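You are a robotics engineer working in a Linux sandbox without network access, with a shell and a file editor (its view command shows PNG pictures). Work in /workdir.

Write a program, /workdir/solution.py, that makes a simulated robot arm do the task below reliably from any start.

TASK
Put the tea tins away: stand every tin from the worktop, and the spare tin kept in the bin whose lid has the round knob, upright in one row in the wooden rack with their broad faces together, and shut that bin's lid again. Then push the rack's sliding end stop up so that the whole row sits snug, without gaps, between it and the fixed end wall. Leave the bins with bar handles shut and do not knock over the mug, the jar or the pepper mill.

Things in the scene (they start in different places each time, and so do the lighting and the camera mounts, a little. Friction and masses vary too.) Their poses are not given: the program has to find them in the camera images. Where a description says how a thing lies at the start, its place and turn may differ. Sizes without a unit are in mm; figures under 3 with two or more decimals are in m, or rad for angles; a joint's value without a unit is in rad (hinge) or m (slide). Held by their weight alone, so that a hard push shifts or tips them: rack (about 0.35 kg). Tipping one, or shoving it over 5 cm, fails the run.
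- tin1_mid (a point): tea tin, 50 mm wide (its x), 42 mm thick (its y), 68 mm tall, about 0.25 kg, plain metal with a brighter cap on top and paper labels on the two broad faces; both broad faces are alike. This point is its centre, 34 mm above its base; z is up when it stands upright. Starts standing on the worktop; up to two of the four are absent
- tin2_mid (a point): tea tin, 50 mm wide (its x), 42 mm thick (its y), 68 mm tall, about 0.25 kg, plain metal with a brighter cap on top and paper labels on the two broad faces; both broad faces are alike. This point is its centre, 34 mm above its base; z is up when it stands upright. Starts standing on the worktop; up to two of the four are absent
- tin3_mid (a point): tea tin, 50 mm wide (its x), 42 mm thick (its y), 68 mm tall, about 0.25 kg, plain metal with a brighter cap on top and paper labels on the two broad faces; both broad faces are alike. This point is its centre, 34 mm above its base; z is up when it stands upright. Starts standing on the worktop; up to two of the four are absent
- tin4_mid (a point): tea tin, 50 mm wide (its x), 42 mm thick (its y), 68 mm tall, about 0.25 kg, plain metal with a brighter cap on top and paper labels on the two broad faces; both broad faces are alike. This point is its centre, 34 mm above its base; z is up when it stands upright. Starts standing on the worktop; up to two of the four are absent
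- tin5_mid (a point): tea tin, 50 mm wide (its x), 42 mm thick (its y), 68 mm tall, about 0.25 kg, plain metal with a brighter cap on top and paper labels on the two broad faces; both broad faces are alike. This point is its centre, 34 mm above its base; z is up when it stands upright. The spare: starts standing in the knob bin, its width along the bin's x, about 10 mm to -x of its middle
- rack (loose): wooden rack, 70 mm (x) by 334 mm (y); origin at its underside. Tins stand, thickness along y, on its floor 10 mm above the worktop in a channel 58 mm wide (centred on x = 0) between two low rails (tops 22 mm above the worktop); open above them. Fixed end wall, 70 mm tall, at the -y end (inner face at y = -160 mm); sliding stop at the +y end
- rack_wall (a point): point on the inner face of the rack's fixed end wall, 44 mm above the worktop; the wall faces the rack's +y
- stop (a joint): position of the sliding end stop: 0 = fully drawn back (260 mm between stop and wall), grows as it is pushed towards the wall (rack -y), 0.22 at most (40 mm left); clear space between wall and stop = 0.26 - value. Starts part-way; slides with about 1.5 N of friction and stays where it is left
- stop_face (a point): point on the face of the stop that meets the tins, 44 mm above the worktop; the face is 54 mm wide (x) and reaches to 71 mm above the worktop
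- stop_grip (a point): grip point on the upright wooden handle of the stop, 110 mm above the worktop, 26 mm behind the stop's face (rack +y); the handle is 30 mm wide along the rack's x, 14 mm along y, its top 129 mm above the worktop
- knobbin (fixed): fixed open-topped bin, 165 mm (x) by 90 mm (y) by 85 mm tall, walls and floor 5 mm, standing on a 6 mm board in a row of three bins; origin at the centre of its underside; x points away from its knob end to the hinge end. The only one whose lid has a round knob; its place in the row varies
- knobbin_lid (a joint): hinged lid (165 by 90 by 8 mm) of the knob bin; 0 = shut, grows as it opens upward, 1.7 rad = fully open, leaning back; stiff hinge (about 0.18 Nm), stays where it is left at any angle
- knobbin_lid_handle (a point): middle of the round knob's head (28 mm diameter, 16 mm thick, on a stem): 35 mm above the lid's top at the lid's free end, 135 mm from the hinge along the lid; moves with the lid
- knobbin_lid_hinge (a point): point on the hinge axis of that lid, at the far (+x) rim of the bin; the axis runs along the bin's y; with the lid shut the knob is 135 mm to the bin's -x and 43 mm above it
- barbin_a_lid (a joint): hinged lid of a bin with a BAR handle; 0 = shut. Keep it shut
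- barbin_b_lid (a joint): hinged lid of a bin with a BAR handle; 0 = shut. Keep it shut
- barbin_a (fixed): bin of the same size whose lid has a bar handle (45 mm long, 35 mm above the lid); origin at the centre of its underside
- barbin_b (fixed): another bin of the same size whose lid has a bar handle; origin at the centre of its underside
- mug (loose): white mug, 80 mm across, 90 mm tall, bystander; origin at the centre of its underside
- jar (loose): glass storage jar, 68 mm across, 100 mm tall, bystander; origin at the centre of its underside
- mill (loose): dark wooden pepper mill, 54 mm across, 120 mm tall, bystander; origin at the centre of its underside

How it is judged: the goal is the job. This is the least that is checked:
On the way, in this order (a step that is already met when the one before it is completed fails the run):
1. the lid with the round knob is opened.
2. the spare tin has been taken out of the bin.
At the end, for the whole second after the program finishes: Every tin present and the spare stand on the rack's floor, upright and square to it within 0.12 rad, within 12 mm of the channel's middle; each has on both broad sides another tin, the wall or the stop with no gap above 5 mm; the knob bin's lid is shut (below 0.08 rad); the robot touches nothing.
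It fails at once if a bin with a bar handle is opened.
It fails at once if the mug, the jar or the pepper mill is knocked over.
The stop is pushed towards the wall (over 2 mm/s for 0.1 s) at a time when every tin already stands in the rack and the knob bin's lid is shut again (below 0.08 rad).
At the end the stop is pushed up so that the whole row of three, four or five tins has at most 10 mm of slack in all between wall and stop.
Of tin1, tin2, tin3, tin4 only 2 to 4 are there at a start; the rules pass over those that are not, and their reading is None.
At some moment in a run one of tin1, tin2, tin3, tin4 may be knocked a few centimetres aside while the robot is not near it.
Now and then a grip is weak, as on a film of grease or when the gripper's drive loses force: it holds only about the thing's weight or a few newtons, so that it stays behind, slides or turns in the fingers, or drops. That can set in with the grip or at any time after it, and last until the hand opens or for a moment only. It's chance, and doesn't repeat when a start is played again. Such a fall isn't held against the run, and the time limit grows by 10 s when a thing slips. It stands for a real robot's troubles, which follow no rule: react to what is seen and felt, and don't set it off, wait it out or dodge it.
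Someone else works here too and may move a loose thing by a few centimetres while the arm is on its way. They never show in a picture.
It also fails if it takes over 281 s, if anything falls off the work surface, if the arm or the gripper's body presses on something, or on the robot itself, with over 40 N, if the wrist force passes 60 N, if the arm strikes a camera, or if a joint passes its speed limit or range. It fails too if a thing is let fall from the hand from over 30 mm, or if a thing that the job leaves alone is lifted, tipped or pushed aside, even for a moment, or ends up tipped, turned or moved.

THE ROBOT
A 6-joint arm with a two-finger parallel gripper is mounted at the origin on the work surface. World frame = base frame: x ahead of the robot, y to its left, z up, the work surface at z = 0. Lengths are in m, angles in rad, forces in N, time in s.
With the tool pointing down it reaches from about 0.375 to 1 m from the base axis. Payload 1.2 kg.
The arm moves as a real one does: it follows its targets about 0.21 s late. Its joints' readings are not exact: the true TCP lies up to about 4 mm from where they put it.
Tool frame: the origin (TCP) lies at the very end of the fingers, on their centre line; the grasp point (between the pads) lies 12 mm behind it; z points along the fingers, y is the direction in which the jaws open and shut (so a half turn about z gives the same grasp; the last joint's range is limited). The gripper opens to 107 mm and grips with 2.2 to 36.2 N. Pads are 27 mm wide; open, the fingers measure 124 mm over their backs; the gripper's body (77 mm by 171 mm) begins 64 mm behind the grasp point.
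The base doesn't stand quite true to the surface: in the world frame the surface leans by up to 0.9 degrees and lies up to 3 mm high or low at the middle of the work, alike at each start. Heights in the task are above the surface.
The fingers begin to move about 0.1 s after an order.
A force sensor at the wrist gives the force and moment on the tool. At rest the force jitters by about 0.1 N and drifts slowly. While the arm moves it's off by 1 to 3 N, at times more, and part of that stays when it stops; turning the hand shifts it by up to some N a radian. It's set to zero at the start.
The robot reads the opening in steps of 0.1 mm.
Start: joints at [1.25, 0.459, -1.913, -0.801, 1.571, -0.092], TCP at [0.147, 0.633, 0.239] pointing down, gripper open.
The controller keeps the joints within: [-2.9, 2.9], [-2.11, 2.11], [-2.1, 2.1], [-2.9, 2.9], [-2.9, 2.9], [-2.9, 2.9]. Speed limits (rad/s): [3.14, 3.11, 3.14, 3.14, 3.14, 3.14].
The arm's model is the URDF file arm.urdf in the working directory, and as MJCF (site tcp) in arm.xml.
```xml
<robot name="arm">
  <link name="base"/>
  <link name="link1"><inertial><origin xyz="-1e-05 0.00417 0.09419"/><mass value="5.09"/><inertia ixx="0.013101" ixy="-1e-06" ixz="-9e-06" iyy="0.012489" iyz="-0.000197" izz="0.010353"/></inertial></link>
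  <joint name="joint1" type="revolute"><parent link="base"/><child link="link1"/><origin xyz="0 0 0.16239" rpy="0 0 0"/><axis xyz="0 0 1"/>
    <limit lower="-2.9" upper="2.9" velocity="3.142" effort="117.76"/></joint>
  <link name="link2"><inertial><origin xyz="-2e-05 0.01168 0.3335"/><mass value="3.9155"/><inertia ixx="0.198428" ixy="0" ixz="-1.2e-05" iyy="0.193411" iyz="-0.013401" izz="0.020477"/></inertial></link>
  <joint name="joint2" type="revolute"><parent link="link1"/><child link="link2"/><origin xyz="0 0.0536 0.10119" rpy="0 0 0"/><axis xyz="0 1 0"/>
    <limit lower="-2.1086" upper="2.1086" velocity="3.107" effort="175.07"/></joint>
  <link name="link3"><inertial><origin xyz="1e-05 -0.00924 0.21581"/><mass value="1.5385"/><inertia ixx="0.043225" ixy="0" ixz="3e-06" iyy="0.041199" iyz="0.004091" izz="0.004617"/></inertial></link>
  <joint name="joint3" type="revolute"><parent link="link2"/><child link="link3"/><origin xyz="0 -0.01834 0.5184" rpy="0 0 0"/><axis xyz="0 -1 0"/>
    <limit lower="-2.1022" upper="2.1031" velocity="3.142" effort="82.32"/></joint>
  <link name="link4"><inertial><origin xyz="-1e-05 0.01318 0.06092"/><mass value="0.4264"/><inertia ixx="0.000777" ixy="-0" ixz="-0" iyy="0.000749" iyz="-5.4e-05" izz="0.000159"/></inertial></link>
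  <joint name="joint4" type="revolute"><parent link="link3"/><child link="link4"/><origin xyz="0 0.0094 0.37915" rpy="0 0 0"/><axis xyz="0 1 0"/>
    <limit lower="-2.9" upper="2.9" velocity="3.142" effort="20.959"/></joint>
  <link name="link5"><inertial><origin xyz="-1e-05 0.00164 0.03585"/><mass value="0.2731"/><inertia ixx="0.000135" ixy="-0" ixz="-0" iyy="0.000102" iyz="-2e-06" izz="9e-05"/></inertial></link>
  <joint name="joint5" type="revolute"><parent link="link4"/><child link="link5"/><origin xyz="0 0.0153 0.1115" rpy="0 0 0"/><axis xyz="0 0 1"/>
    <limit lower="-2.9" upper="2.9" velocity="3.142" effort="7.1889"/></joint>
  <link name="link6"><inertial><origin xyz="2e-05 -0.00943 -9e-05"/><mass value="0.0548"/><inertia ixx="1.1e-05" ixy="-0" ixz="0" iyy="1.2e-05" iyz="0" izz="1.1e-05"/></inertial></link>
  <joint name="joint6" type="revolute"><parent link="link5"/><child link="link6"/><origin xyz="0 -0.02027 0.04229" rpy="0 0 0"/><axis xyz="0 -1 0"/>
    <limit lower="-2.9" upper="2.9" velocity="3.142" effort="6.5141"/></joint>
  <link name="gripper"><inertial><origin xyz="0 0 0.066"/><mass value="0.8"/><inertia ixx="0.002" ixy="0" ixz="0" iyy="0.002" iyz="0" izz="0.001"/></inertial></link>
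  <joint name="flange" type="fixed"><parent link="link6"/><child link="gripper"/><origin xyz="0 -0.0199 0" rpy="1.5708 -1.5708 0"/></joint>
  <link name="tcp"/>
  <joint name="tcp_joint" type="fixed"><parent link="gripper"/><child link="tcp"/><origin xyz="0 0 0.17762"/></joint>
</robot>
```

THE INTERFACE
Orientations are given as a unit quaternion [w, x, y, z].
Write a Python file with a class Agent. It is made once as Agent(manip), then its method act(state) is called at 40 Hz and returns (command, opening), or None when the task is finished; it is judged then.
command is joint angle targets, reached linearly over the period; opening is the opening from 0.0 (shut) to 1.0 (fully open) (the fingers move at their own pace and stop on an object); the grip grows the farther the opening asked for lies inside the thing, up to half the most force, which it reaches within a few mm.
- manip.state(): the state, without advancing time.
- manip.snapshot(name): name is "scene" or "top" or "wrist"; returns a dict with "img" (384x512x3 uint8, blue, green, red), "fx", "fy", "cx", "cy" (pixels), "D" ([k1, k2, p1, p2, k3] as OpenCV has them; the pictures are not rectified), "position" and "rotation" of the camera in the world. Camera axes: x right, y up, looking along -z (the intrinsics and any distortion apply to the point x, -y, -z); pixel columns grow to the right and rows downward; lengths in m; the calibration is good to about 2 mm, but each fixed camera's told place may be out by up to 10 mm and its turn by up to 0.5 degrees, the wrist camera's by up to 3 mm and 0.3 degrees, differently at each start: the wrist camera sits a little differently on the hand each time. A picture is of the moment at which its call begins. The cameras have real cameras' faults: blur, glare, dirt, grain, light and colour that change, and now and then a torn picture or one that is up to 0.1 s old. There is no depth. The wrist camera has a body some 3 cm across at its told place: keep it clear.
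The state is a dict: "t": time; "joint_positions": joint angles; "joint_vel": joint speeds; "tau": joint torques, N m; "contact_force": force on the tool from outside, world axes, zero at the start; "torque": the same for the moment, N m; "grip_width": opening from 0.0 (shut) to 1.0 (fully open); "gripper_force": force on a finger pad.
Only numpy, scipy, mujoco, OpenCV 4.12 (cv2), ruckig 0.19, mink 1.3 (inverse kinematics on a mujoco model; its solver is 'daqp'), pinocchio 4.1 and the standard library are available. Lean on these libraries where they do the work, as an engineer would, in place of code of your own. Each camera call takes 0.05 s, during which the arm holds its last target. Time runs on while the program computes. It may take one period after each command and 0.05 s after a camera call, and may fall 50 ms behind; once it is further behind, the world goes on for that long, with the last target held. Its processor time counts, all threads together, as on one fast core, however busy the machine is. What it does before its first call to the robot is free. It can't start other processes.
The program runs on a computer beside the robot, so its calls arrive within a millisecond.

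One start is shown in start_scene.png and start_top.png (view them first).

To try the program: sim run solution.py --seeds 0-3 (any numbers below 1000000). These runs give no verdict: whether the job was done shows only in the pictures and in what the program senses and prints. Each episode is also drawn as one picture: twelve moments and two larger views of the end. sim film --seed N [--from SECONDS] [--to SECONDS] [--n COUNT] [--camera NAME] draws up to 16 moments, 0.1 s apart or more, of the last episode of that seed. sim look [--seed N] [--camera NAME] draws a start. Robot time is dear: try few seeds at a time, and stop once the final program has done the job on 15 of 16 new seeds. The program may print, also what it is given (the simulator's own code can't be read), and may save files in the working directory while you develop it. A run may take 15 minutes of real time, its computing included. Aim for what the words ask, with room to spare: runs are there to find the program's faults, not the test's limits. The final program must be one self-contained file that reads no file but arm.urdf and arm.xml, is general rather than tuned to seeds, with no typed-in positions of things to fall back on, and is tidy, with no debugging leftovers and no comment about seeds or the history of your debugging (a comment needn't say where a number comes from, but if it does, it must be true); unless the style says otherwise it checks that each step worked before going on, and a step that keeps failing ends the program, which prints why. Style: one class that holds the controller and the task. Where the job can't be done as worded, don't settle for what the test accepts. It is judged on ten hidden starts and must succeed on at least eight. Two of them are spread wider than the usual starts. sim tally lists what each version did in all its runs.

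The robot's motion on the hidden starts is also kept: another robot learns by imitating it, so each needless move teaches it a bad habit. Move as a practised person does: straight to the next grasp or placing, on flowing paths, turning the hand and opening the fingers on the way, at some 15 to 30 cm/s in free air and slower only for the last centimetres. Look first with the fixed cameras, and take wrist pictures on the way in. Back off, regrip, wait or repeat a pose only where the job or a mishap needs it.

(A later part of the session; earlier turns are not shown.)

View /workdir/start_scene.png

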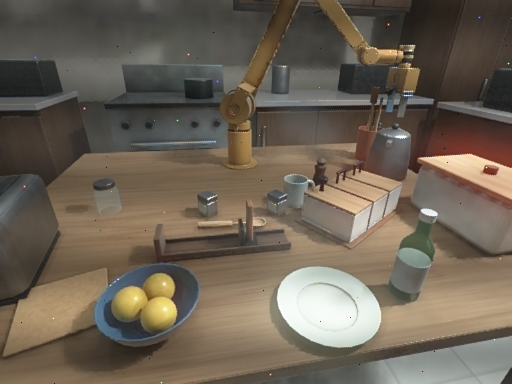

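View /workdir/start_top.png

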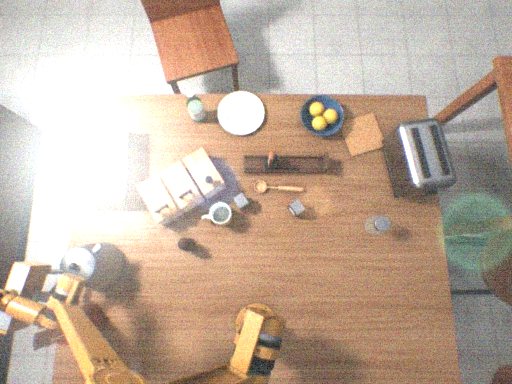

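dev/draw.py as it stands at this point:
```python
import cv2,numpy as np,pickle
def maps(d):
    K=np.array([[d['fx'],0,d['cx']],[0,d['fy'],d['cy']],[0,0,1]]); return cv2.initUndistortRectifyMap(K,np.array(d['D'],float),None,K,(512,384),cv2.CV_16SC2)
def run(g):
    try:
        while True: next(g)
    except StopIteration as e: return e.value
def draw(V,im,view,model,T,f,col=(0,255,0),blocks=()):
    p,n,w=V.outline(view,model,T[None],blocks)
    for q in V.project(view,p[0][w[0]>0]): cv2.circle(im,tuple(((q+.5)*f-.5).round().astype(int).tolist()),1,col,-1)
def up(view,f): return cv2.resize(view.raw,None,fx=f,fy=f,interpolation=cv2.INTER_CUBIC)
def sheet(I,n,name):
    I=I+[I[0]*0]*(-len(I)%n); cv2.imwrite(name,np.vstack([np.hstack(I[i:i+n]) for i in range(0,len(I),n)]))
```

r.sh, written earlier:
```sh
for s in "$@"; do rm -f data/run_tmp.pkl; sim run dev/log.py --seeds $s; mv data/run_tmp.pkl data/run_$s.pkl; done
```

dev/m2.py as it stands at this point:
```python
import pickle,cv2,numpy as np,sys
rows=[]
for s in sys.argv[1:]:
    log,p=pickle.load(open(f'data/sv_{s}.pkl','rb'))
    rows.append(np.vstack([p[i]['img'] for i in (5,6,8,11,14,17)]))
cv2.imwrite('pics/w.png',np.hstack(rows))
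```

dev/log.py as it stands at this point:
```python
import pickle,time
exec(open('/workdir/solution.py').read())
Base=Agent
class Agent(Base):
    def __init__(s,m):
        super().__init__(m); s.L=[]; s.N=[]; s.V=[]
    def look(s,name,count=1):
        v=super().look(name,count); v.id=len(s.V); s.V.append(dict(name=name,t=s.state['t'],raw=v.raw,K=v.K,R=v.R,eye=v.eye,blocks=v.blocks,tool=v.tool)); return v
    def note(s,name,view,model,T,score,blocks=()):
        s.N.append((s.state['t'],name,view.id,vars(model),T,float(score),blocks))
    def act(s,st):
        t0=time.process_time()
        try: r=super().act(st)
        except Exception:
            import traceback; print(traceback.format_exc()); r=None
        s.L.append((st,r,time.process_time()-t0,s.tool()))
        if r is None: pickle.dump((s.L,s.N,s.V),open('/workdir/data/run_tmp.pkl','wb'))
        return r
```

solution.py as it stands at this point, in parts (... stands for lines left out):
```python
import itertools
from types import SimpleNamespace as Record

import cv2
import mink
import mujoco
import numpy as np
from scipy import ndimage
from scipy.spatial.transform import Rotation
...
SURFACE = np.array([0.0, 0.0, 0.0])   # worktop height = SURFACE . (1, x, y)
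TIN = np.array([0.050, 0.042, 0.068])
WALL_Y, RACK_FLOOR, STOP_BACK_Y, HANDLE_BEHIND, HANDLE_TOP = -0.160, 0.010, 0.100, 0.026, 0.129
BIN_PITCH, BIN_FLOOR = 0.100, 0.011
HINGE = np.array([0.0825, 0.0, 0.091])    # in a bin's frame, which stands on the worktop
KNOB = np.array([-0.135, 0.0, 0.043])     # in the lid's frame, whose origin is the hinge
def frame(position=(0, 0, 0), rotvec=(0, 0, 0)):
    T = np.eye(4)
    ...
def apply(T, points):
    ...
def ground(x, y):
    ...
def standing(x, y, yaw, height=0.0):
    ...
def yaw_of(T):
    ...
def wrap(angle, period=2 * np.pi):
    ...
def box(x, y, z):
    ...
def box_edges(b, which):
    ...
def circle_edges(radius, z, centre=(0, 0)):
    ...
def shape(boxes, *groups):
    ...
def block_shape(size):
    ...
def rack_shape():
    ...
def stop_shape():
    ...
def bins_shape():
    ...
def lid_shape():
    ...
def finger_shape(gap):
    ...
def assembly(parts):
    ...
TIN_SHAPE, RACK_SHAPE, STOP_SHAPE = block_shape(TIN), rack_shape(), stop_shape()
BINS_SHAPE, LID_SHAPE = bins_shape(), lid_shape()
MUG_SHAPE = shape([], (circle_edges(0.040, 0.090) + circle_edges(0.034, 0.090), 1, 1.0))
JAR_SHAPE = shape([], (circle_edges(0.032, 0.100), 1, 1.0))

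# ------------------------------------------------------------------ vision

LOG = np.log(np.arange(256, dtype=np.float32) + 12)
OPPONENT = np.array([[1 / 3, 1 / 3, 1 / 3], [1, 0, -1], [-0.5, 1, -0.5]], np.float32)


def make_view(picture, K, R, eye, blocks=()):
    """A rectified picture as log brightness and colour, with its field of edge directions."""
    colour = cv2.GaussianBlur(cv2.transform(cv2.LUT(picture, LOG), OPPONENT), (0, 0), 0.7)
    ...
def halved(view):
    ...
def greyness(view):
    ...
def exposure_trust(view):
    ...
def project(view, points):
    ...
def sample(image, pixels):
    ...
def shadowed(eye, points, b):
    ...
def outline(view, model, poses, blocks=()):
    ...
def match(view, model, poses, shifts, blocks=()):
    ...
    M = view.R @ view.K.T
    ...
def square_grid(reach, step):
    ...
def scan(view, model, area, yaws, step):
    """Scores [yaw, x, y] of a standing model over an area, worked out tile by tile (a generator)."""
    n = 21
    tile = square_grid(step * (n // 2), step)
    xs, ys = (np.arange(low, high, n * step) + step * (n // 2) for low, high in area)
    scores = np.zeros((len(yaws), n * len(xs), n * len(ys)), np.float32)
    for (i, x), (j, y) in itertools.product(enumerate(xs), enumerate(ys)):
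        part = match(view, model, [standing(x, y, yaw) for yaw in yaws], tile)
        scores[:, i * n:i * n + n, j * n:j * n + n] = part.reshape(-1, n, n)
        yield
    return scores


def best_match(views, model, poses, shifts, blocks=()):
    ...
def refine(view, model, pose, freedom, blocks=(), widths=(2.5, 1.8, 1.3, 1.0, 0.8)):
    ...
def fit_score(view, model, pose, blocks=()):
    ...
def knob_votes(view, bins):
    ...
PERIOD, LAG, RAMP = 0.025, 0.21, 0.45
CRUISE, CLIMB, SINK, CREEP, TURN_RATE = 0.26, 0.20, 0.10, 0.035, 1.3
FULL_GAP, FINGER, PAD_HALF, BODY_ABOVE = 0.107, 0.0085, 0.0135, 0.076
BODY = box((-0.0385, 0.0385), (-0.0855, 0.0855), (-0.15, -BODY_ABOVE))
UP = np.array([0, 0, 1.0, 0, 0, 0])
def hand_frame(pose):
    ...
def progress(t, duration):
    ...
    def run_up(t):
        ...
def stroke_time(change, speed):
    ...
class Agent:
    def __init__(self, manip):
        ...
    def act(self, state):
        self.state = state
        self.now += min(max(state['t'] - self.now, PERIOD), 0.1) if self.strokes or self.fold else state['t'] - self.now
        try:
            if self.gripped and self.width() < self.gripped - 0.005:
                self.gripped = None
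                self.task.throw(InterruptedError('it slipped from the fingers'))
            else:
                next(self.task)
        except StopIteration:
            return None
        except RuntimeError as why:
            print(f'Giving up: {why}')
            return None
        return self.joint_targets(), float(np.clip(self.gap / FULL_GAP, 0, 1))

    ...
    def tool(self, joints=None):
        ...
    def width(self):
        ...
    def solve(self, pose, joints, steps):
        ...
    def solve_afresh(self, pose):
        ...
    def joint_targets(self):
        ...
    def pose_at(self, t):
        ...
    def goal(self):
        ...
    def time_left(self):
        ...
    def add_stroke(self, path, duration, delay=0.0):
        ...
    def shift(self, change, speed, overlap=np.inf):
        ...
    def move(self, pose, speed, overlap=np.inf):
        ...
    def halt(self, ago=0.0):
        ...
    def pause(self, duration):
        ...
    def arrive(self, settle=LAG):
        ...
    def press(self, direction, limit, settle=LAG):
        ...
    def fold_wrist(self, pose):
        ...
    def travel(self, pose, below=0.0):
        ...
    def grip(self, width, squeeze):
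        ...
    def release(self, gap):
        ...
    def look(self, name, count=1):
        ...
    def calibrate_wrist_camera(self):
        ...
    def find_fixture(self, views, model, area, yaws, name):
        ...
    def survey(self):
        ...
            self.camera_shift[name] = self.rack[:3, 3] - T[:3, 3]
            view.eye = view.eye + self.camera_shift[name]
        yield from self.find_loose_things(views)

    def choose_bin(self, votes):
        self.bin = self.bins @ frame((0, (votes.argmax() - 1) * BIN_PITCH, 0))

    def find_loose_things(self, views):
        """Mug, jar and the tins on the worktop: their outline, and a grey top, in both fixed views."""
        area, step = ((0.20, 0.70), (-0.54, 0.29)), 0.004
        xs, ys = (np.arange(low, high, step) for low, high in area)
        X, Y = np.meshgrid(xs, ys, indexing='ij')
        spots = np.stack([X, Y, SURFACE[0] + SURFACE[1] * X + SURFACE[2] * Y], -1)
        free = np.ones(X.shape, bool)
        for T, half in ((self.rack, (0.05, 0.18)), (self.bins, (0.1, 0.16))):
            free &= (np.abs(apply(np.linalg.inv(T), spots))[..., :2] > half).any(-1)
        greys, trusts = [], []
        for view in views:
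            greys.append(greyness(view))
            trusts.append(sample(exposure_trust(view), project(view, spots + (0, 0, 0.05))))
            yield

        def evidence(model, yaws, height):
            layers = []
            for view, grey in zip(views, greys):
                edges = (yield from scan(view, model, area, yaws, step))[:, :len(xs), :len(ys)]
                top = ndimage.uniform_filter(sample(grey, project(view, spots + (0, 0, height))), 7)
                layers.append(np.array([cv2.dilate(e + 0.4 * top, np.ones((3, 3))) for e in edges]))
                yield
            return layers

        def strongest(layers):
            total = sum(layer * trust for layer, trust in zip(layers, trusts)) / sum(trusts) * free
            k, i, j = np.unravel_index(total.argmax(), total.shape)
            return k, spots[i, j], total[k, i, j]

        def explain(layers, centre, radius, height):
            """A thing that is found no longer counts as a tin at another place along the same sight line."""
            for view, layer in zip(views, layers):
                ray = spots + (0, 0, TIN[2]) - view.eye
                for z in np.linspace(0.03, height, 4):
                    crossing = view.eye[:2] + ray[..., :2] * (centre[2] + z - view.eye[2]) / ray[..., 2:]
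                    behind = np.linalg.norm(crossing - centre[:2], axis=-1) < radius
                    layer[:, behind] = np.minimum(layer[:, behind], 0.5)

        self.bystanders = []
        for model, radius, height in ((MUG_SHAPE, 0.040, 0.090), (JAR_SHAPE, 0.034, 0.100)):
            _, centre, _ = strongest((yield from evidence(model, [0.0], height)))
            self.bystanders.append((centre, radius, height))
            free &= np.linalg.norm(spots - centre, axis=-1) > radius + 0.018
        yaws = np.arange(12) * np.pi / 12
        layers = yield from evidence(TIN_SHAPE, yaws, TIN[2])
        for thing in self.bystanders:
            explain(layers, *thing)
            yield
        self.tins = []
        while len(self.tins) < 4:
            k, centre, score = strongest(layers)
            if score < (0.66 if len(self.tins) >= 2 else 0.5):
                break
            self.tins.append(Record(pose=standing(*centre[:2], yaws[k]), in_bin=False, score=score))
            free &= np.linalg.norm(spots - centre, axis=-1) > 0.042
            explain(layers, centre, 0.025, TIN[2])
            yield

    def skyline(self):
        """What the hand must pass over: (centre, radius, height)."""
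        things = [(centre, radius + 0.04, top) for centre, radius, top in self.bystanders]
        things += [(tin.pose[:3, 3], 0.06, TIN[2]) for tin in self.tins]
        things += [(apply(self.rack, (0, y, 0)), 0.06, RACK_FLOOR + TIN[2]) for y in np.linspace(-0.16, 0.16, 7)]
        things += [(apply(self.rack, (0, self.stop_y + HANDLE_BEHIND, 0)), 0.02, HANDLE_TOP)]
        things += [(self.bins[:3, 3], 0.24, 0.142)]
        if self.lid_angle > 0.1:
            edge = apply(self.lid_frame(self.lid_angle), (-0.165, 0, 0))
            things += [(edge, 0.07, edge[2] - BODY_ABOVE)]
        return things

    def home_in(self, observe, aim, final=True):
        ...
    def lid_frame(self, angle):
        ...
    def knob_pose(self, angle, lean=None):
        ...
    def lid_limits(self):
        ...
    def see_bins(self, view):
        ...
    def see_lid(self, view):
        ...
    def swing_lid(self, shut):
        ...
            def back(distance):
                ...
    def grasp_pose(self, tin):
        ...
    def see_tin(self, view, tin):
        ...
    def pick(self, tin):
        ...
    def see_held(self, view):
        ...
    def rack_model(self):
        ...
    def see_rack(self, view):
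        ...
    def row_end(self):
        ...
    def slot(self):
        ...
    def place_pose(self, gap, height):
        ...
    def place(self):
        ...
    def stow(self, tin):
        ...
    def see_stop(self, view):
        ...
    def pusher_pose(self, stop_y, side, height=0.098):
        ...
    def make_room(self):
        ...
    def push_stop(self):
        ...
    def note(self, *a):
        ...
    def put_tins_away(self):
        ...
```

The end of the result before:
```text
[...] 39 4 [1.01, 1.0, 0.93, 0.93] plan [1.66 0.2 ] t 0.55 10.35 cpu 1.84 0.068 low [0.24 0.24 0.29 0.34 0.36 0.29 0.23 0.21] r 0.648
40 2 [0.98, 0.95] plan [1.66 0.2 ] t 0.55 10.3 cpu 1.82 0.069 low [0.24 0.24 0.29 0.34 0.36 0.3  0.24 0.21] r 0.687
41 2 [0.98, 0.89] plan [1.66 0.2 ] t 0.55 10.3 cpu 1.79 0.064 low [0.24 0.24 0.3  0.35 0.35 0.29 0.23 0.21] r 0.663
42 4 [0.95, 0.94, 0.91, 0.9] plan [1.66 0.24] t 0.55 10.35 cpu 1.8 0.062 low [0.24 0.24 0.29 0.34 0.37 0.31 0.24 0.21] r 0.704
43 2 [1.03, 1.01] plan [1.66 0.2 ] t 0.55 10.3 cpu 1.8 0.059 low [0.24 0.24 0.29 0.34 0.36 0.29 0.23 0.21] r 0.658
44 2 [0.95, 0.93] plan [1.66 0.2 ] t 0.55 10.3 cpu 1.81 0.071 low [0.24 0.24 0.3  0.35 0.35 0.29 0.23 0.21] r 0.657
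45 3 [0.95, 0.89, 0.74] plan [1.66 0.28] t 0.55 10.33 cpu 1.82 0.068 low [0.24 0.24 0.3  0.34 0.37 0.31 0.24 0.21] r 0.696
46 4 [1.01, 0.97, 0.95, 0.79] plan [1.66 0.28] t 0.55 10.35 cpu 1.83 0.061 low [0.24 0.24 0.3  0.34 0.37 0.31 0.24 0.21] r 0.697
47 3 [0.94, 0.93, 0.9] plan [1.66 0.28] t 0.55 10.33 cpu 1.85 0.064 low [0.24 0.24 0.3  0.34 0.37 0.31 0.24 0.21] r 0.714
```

```bash
cd /workdir; python - <<'E'
import re
s=open('solution.py').read()
s=s.replace("import itertools\n","import itertools\nimport time\n")
s=s.replace("LOG = np.log","BUSY = 'busy'     # yielded between pieces of computing; a bare yield waits for the next control step\nLOG = np.log")
s=s.replace("part.reshape(-1, n, n)\n        yield\n","part.reshape(-1, n, n)\n        yield BUSY\n")
a=s.index('    def find_loose_things');b=s.index('    def skyline')
s=s[:a]+re.sub(r'yield\n','yield BUSY\n',s[a:b])+s[b:]
s=s.replace('''            else:
                next(self.task)
''','''            else:
                deadline = time.process_time() + 0.014
                while next(self.task) is BUSY and time.process_time() < deadline:
                    pass
''')
open('solution.py','w').write(s)
E
cat > dev/show.py <<'E'
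import sys,pickle; sys.path.insert(0,'.');sys.path.insert(0,'dev')
import solution as V
from solution import *; from draw import *
L,N,Vs=pickle.load(open(f'data/run_{sys.argv[1]}.pkl','rb'))
t0,t1=(float(sys.argv[2]),float(sys.argv[3])) if len(sys.argv)>3 else (0,999)
ims={}
for t,name,i,m,T,sc,bl in N:
    if not t0<=t<=t1: continue
    v=Record(**Vs[i]); print(f'{v.t:.2f} #{i} {name} s{sc:.2f}',(T[:3,3]*1e3).round(1),round(yaw_of(T),3),'tcp',(v.tool[:3,3]*1e3).round(0))
    if i not in ims: ims[i]=up(v,1); cv2.putText(ims[i],f'{v.t:.1f}',(5,20),0,.7,(0,0,255),2)
    draw(V,ims[i],v,Record(**m),T,1,(255,0,255) if name[:4] in('held','stop') else (0,255,0),bl)
I=list(ims.values())
if len(I)>20: I=[I[int(k)] for k in np.linspace(0,len(I)-1,20)]
if I: sheet(I,4,'pics/w.png')
print('cpu max',sorted(round(l[2],3) for l in L)[-5:])
E
bash dev/r.sh 1; python dev/show.py 1
```

View /workdir/pics/w.png

```text
seed 1: stopped at 10.82 s: the force at the wrist passed 60 N (10.82 s, 0.15 s of it while the program computed)
  peaks (forces smoothed over 0.04 s; joint_speed as a share of its limit): {'wrist_N': 63.19, 'joint_speed': 0.46}
seed 1 drawn, picture: /workdir/pics/film_55_1.png
1 run
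mv: cannot stat 'data/run_tmp.pkl': No such file or directory
Traceback (most recent call last):
  File "/workdir/dev/show.py", line 4, in <module>
    L,N,Vs=pickle.load(open(f'data/run_{sys.argv[1]}.pkl','rb'))
                       ~~~~^^^^^^^^^^^^^^^^^^^^^^^^^^^^^^^^^^^^
FileNotFoundError: [Errno 2] No such file or directory: 'data/run_1.pkl'
```

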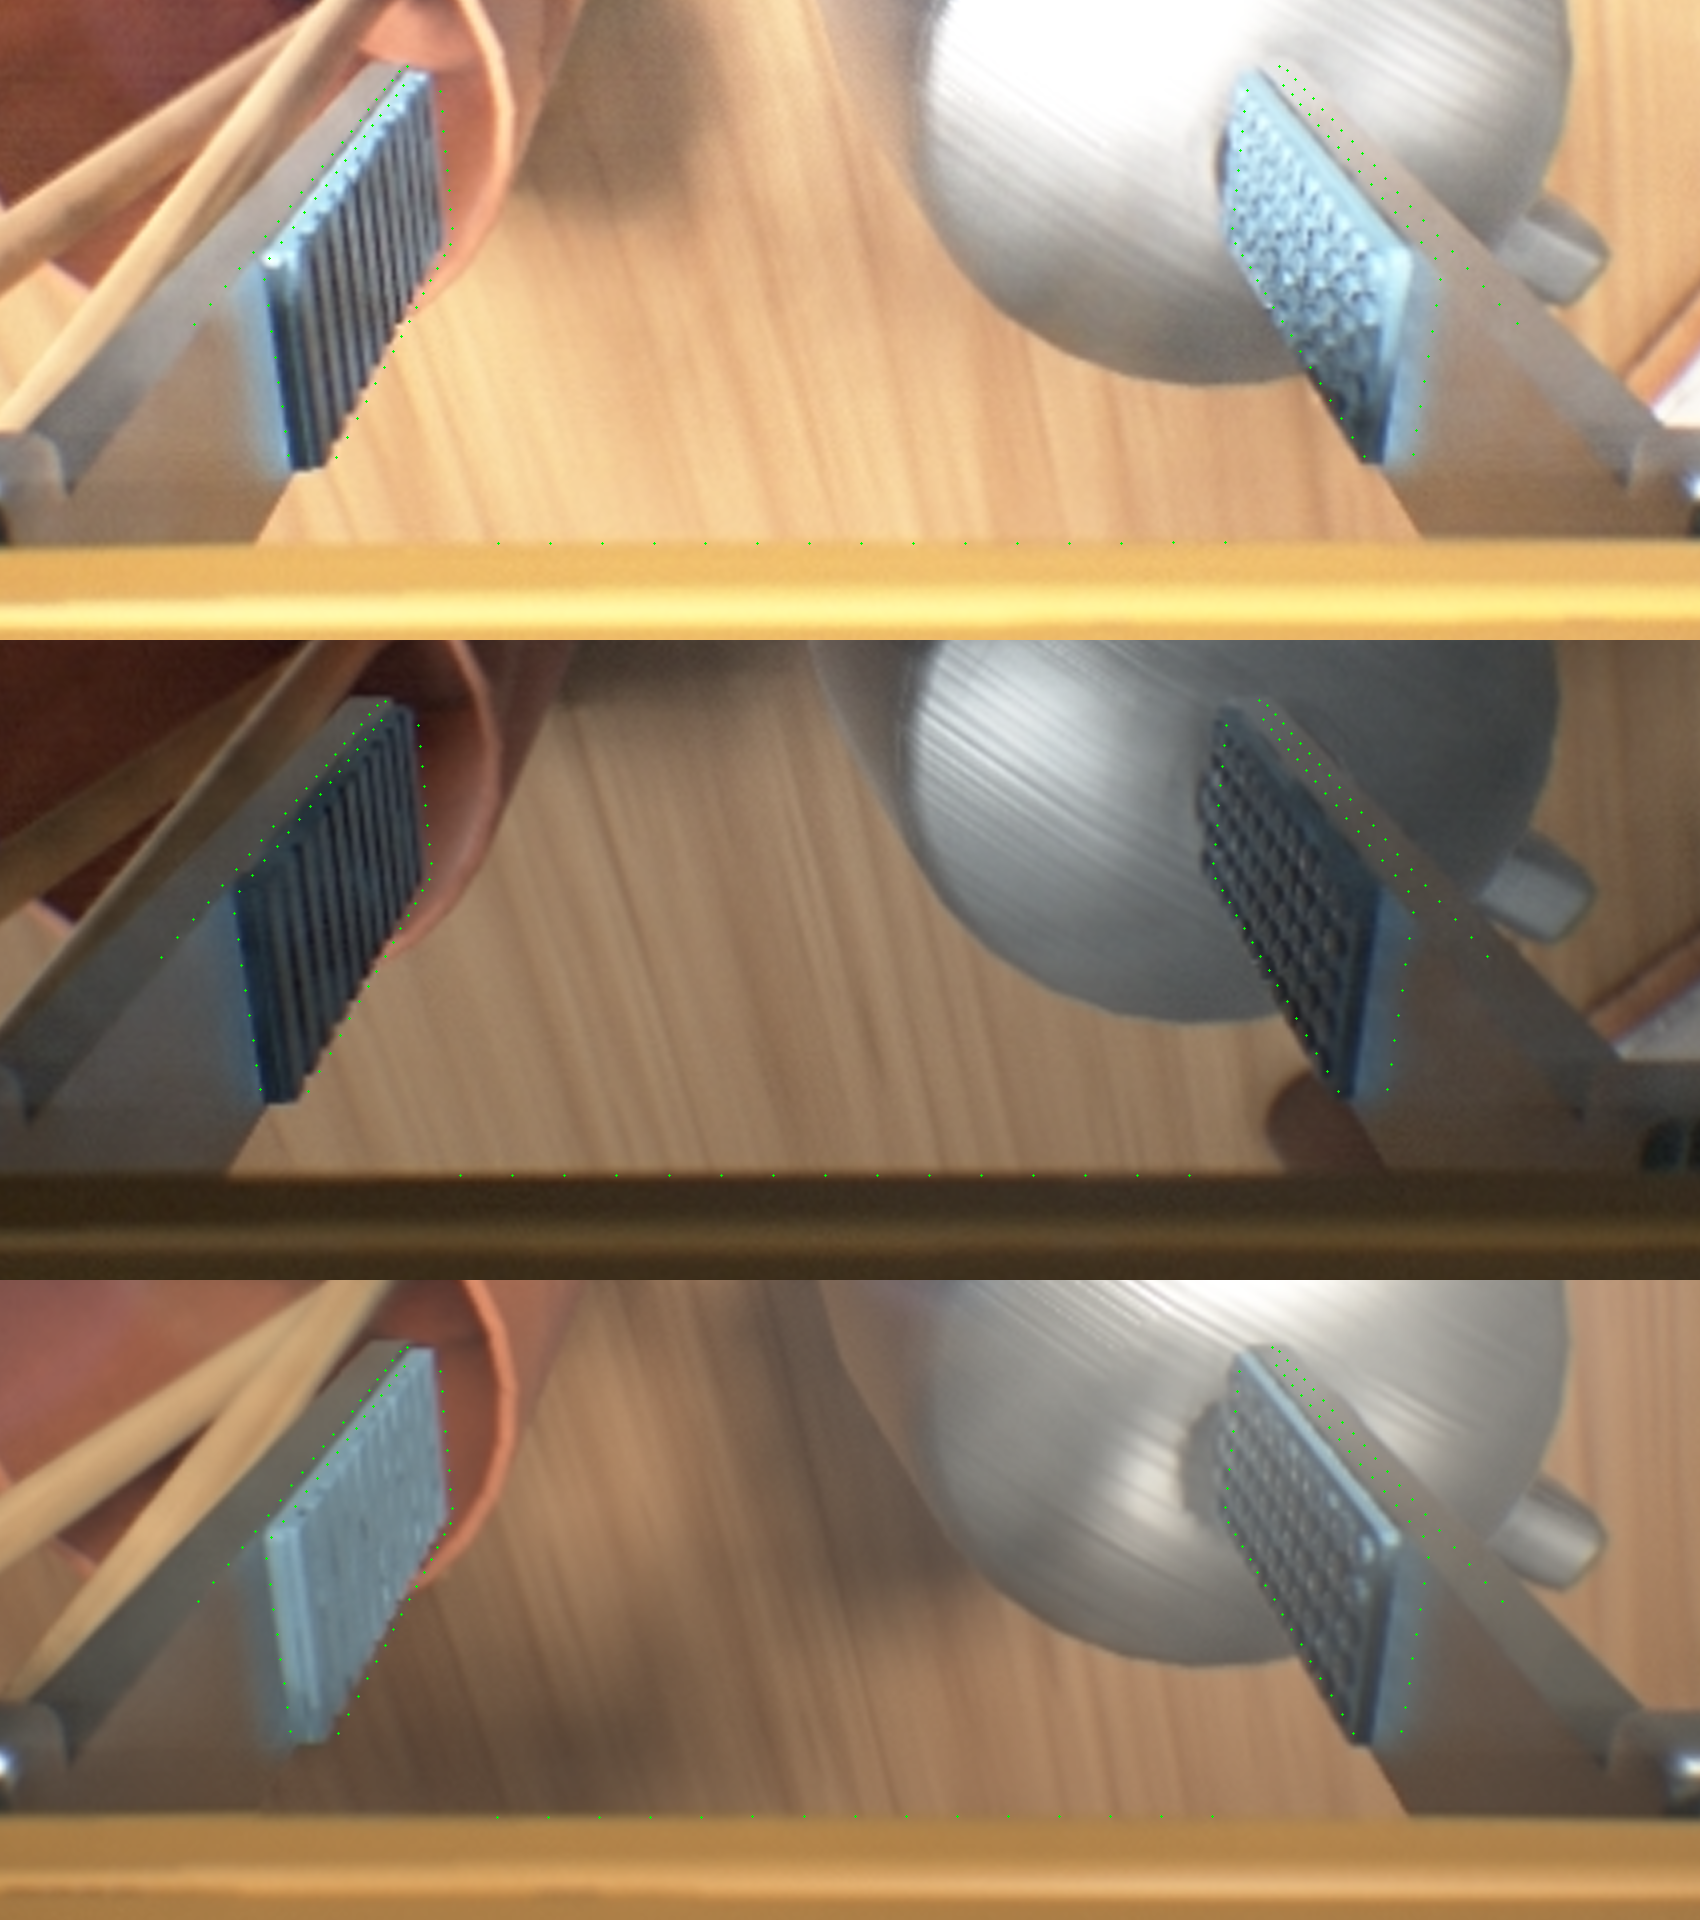

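```bash
cd /workdir; sim film --seed 1 --from 5 --to 10.8 --n 16 --camera wrist
cat > dev/log.py <<'E'
import pickle,time
exec(open('/workdir/solution.py').read())
Base=Agent
class Agent(Base):
    def __init__(s,m):
        super().__init__(m); s.nv=0; s.f=open('/workdir/data/run_tmp.pkl','wb')
    def w(s,k,x): pickle.dump((k,x),s.f); s.f.flush()
    def look(s,name,count=1):
        v=super().look(name,count); v.id=s.nv; s.nv+=1; s.w(2,dict(name=name,t=s.state['t'],raw=v.raw,K=v.K,R=v.R,eye=v.eye,blocks=v.blocks,tool=v.tool)); return v
    def note(s,name,view,model,T,score,blocks=()):
        s.w(1,(s.state['t'],name,view.id,vars(model),T,float(score),blocks))
    def act(s,st):
        t0=time.process_time()
        try: r=super().act(st)
        except Exception:
            import traceback; print(traceback.format_exc()); r=None
        s.w(0,(st,r,time.process_time()-t0,s.tool(),s.tool(r[0]) if r else s.tool()))
        return r
E
cat >> dev/draw.py <<'E'
def load(s):
    o=[[],[],[]]; f=open(f'data/run_{s}.pkl','rb')
    try:
        while True: k,x=pickle.load(f); o[k].append(x)
    except Exception: return o
E
sed -i "s/^L,N,Vs=.*/L,N,Vs=load(sys.argv[1])/" dev/show.py
cat > dev/tr.py <<'E'
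import sys; sys.path.insert(0,'dev')
from draw import *
np.set_printoptions(suppress=True,linewidth=200)
L,N,V=load(sys.argv[1]); k=int(sys.argv[4]) if len(sys.argv)>4 else 4
for st,r,c,T,C in [l for l in L if float(sys.argv[2])<=l[0]['t']<=float(sys.argv[3])][::k]:
    print('%.2f'%st['t'],(T[:3,3]*1e3).round(1),((C-T)[:3,3]*1e3).round(1),'F',st['contact_force'].round(1),'w %.1f/%.1f g %.1f'%(st['grip_width']*107,r[1]*107 if r else 0,st['gripper_force']),st['tau'][:4].round(1))
E
ls pics
```

View /workdir/pics/film_55_1.png

```text
picture: /workdir/pics/part_0_1.png
film_27_0.png
film_28_3.png
film_29_11.png
film_30_12.png
film_55_1.png
look_1.png
ms0.png
ms1.png
mt0.png
mt1.png
part_0_1.png
w.png
w2.png
```

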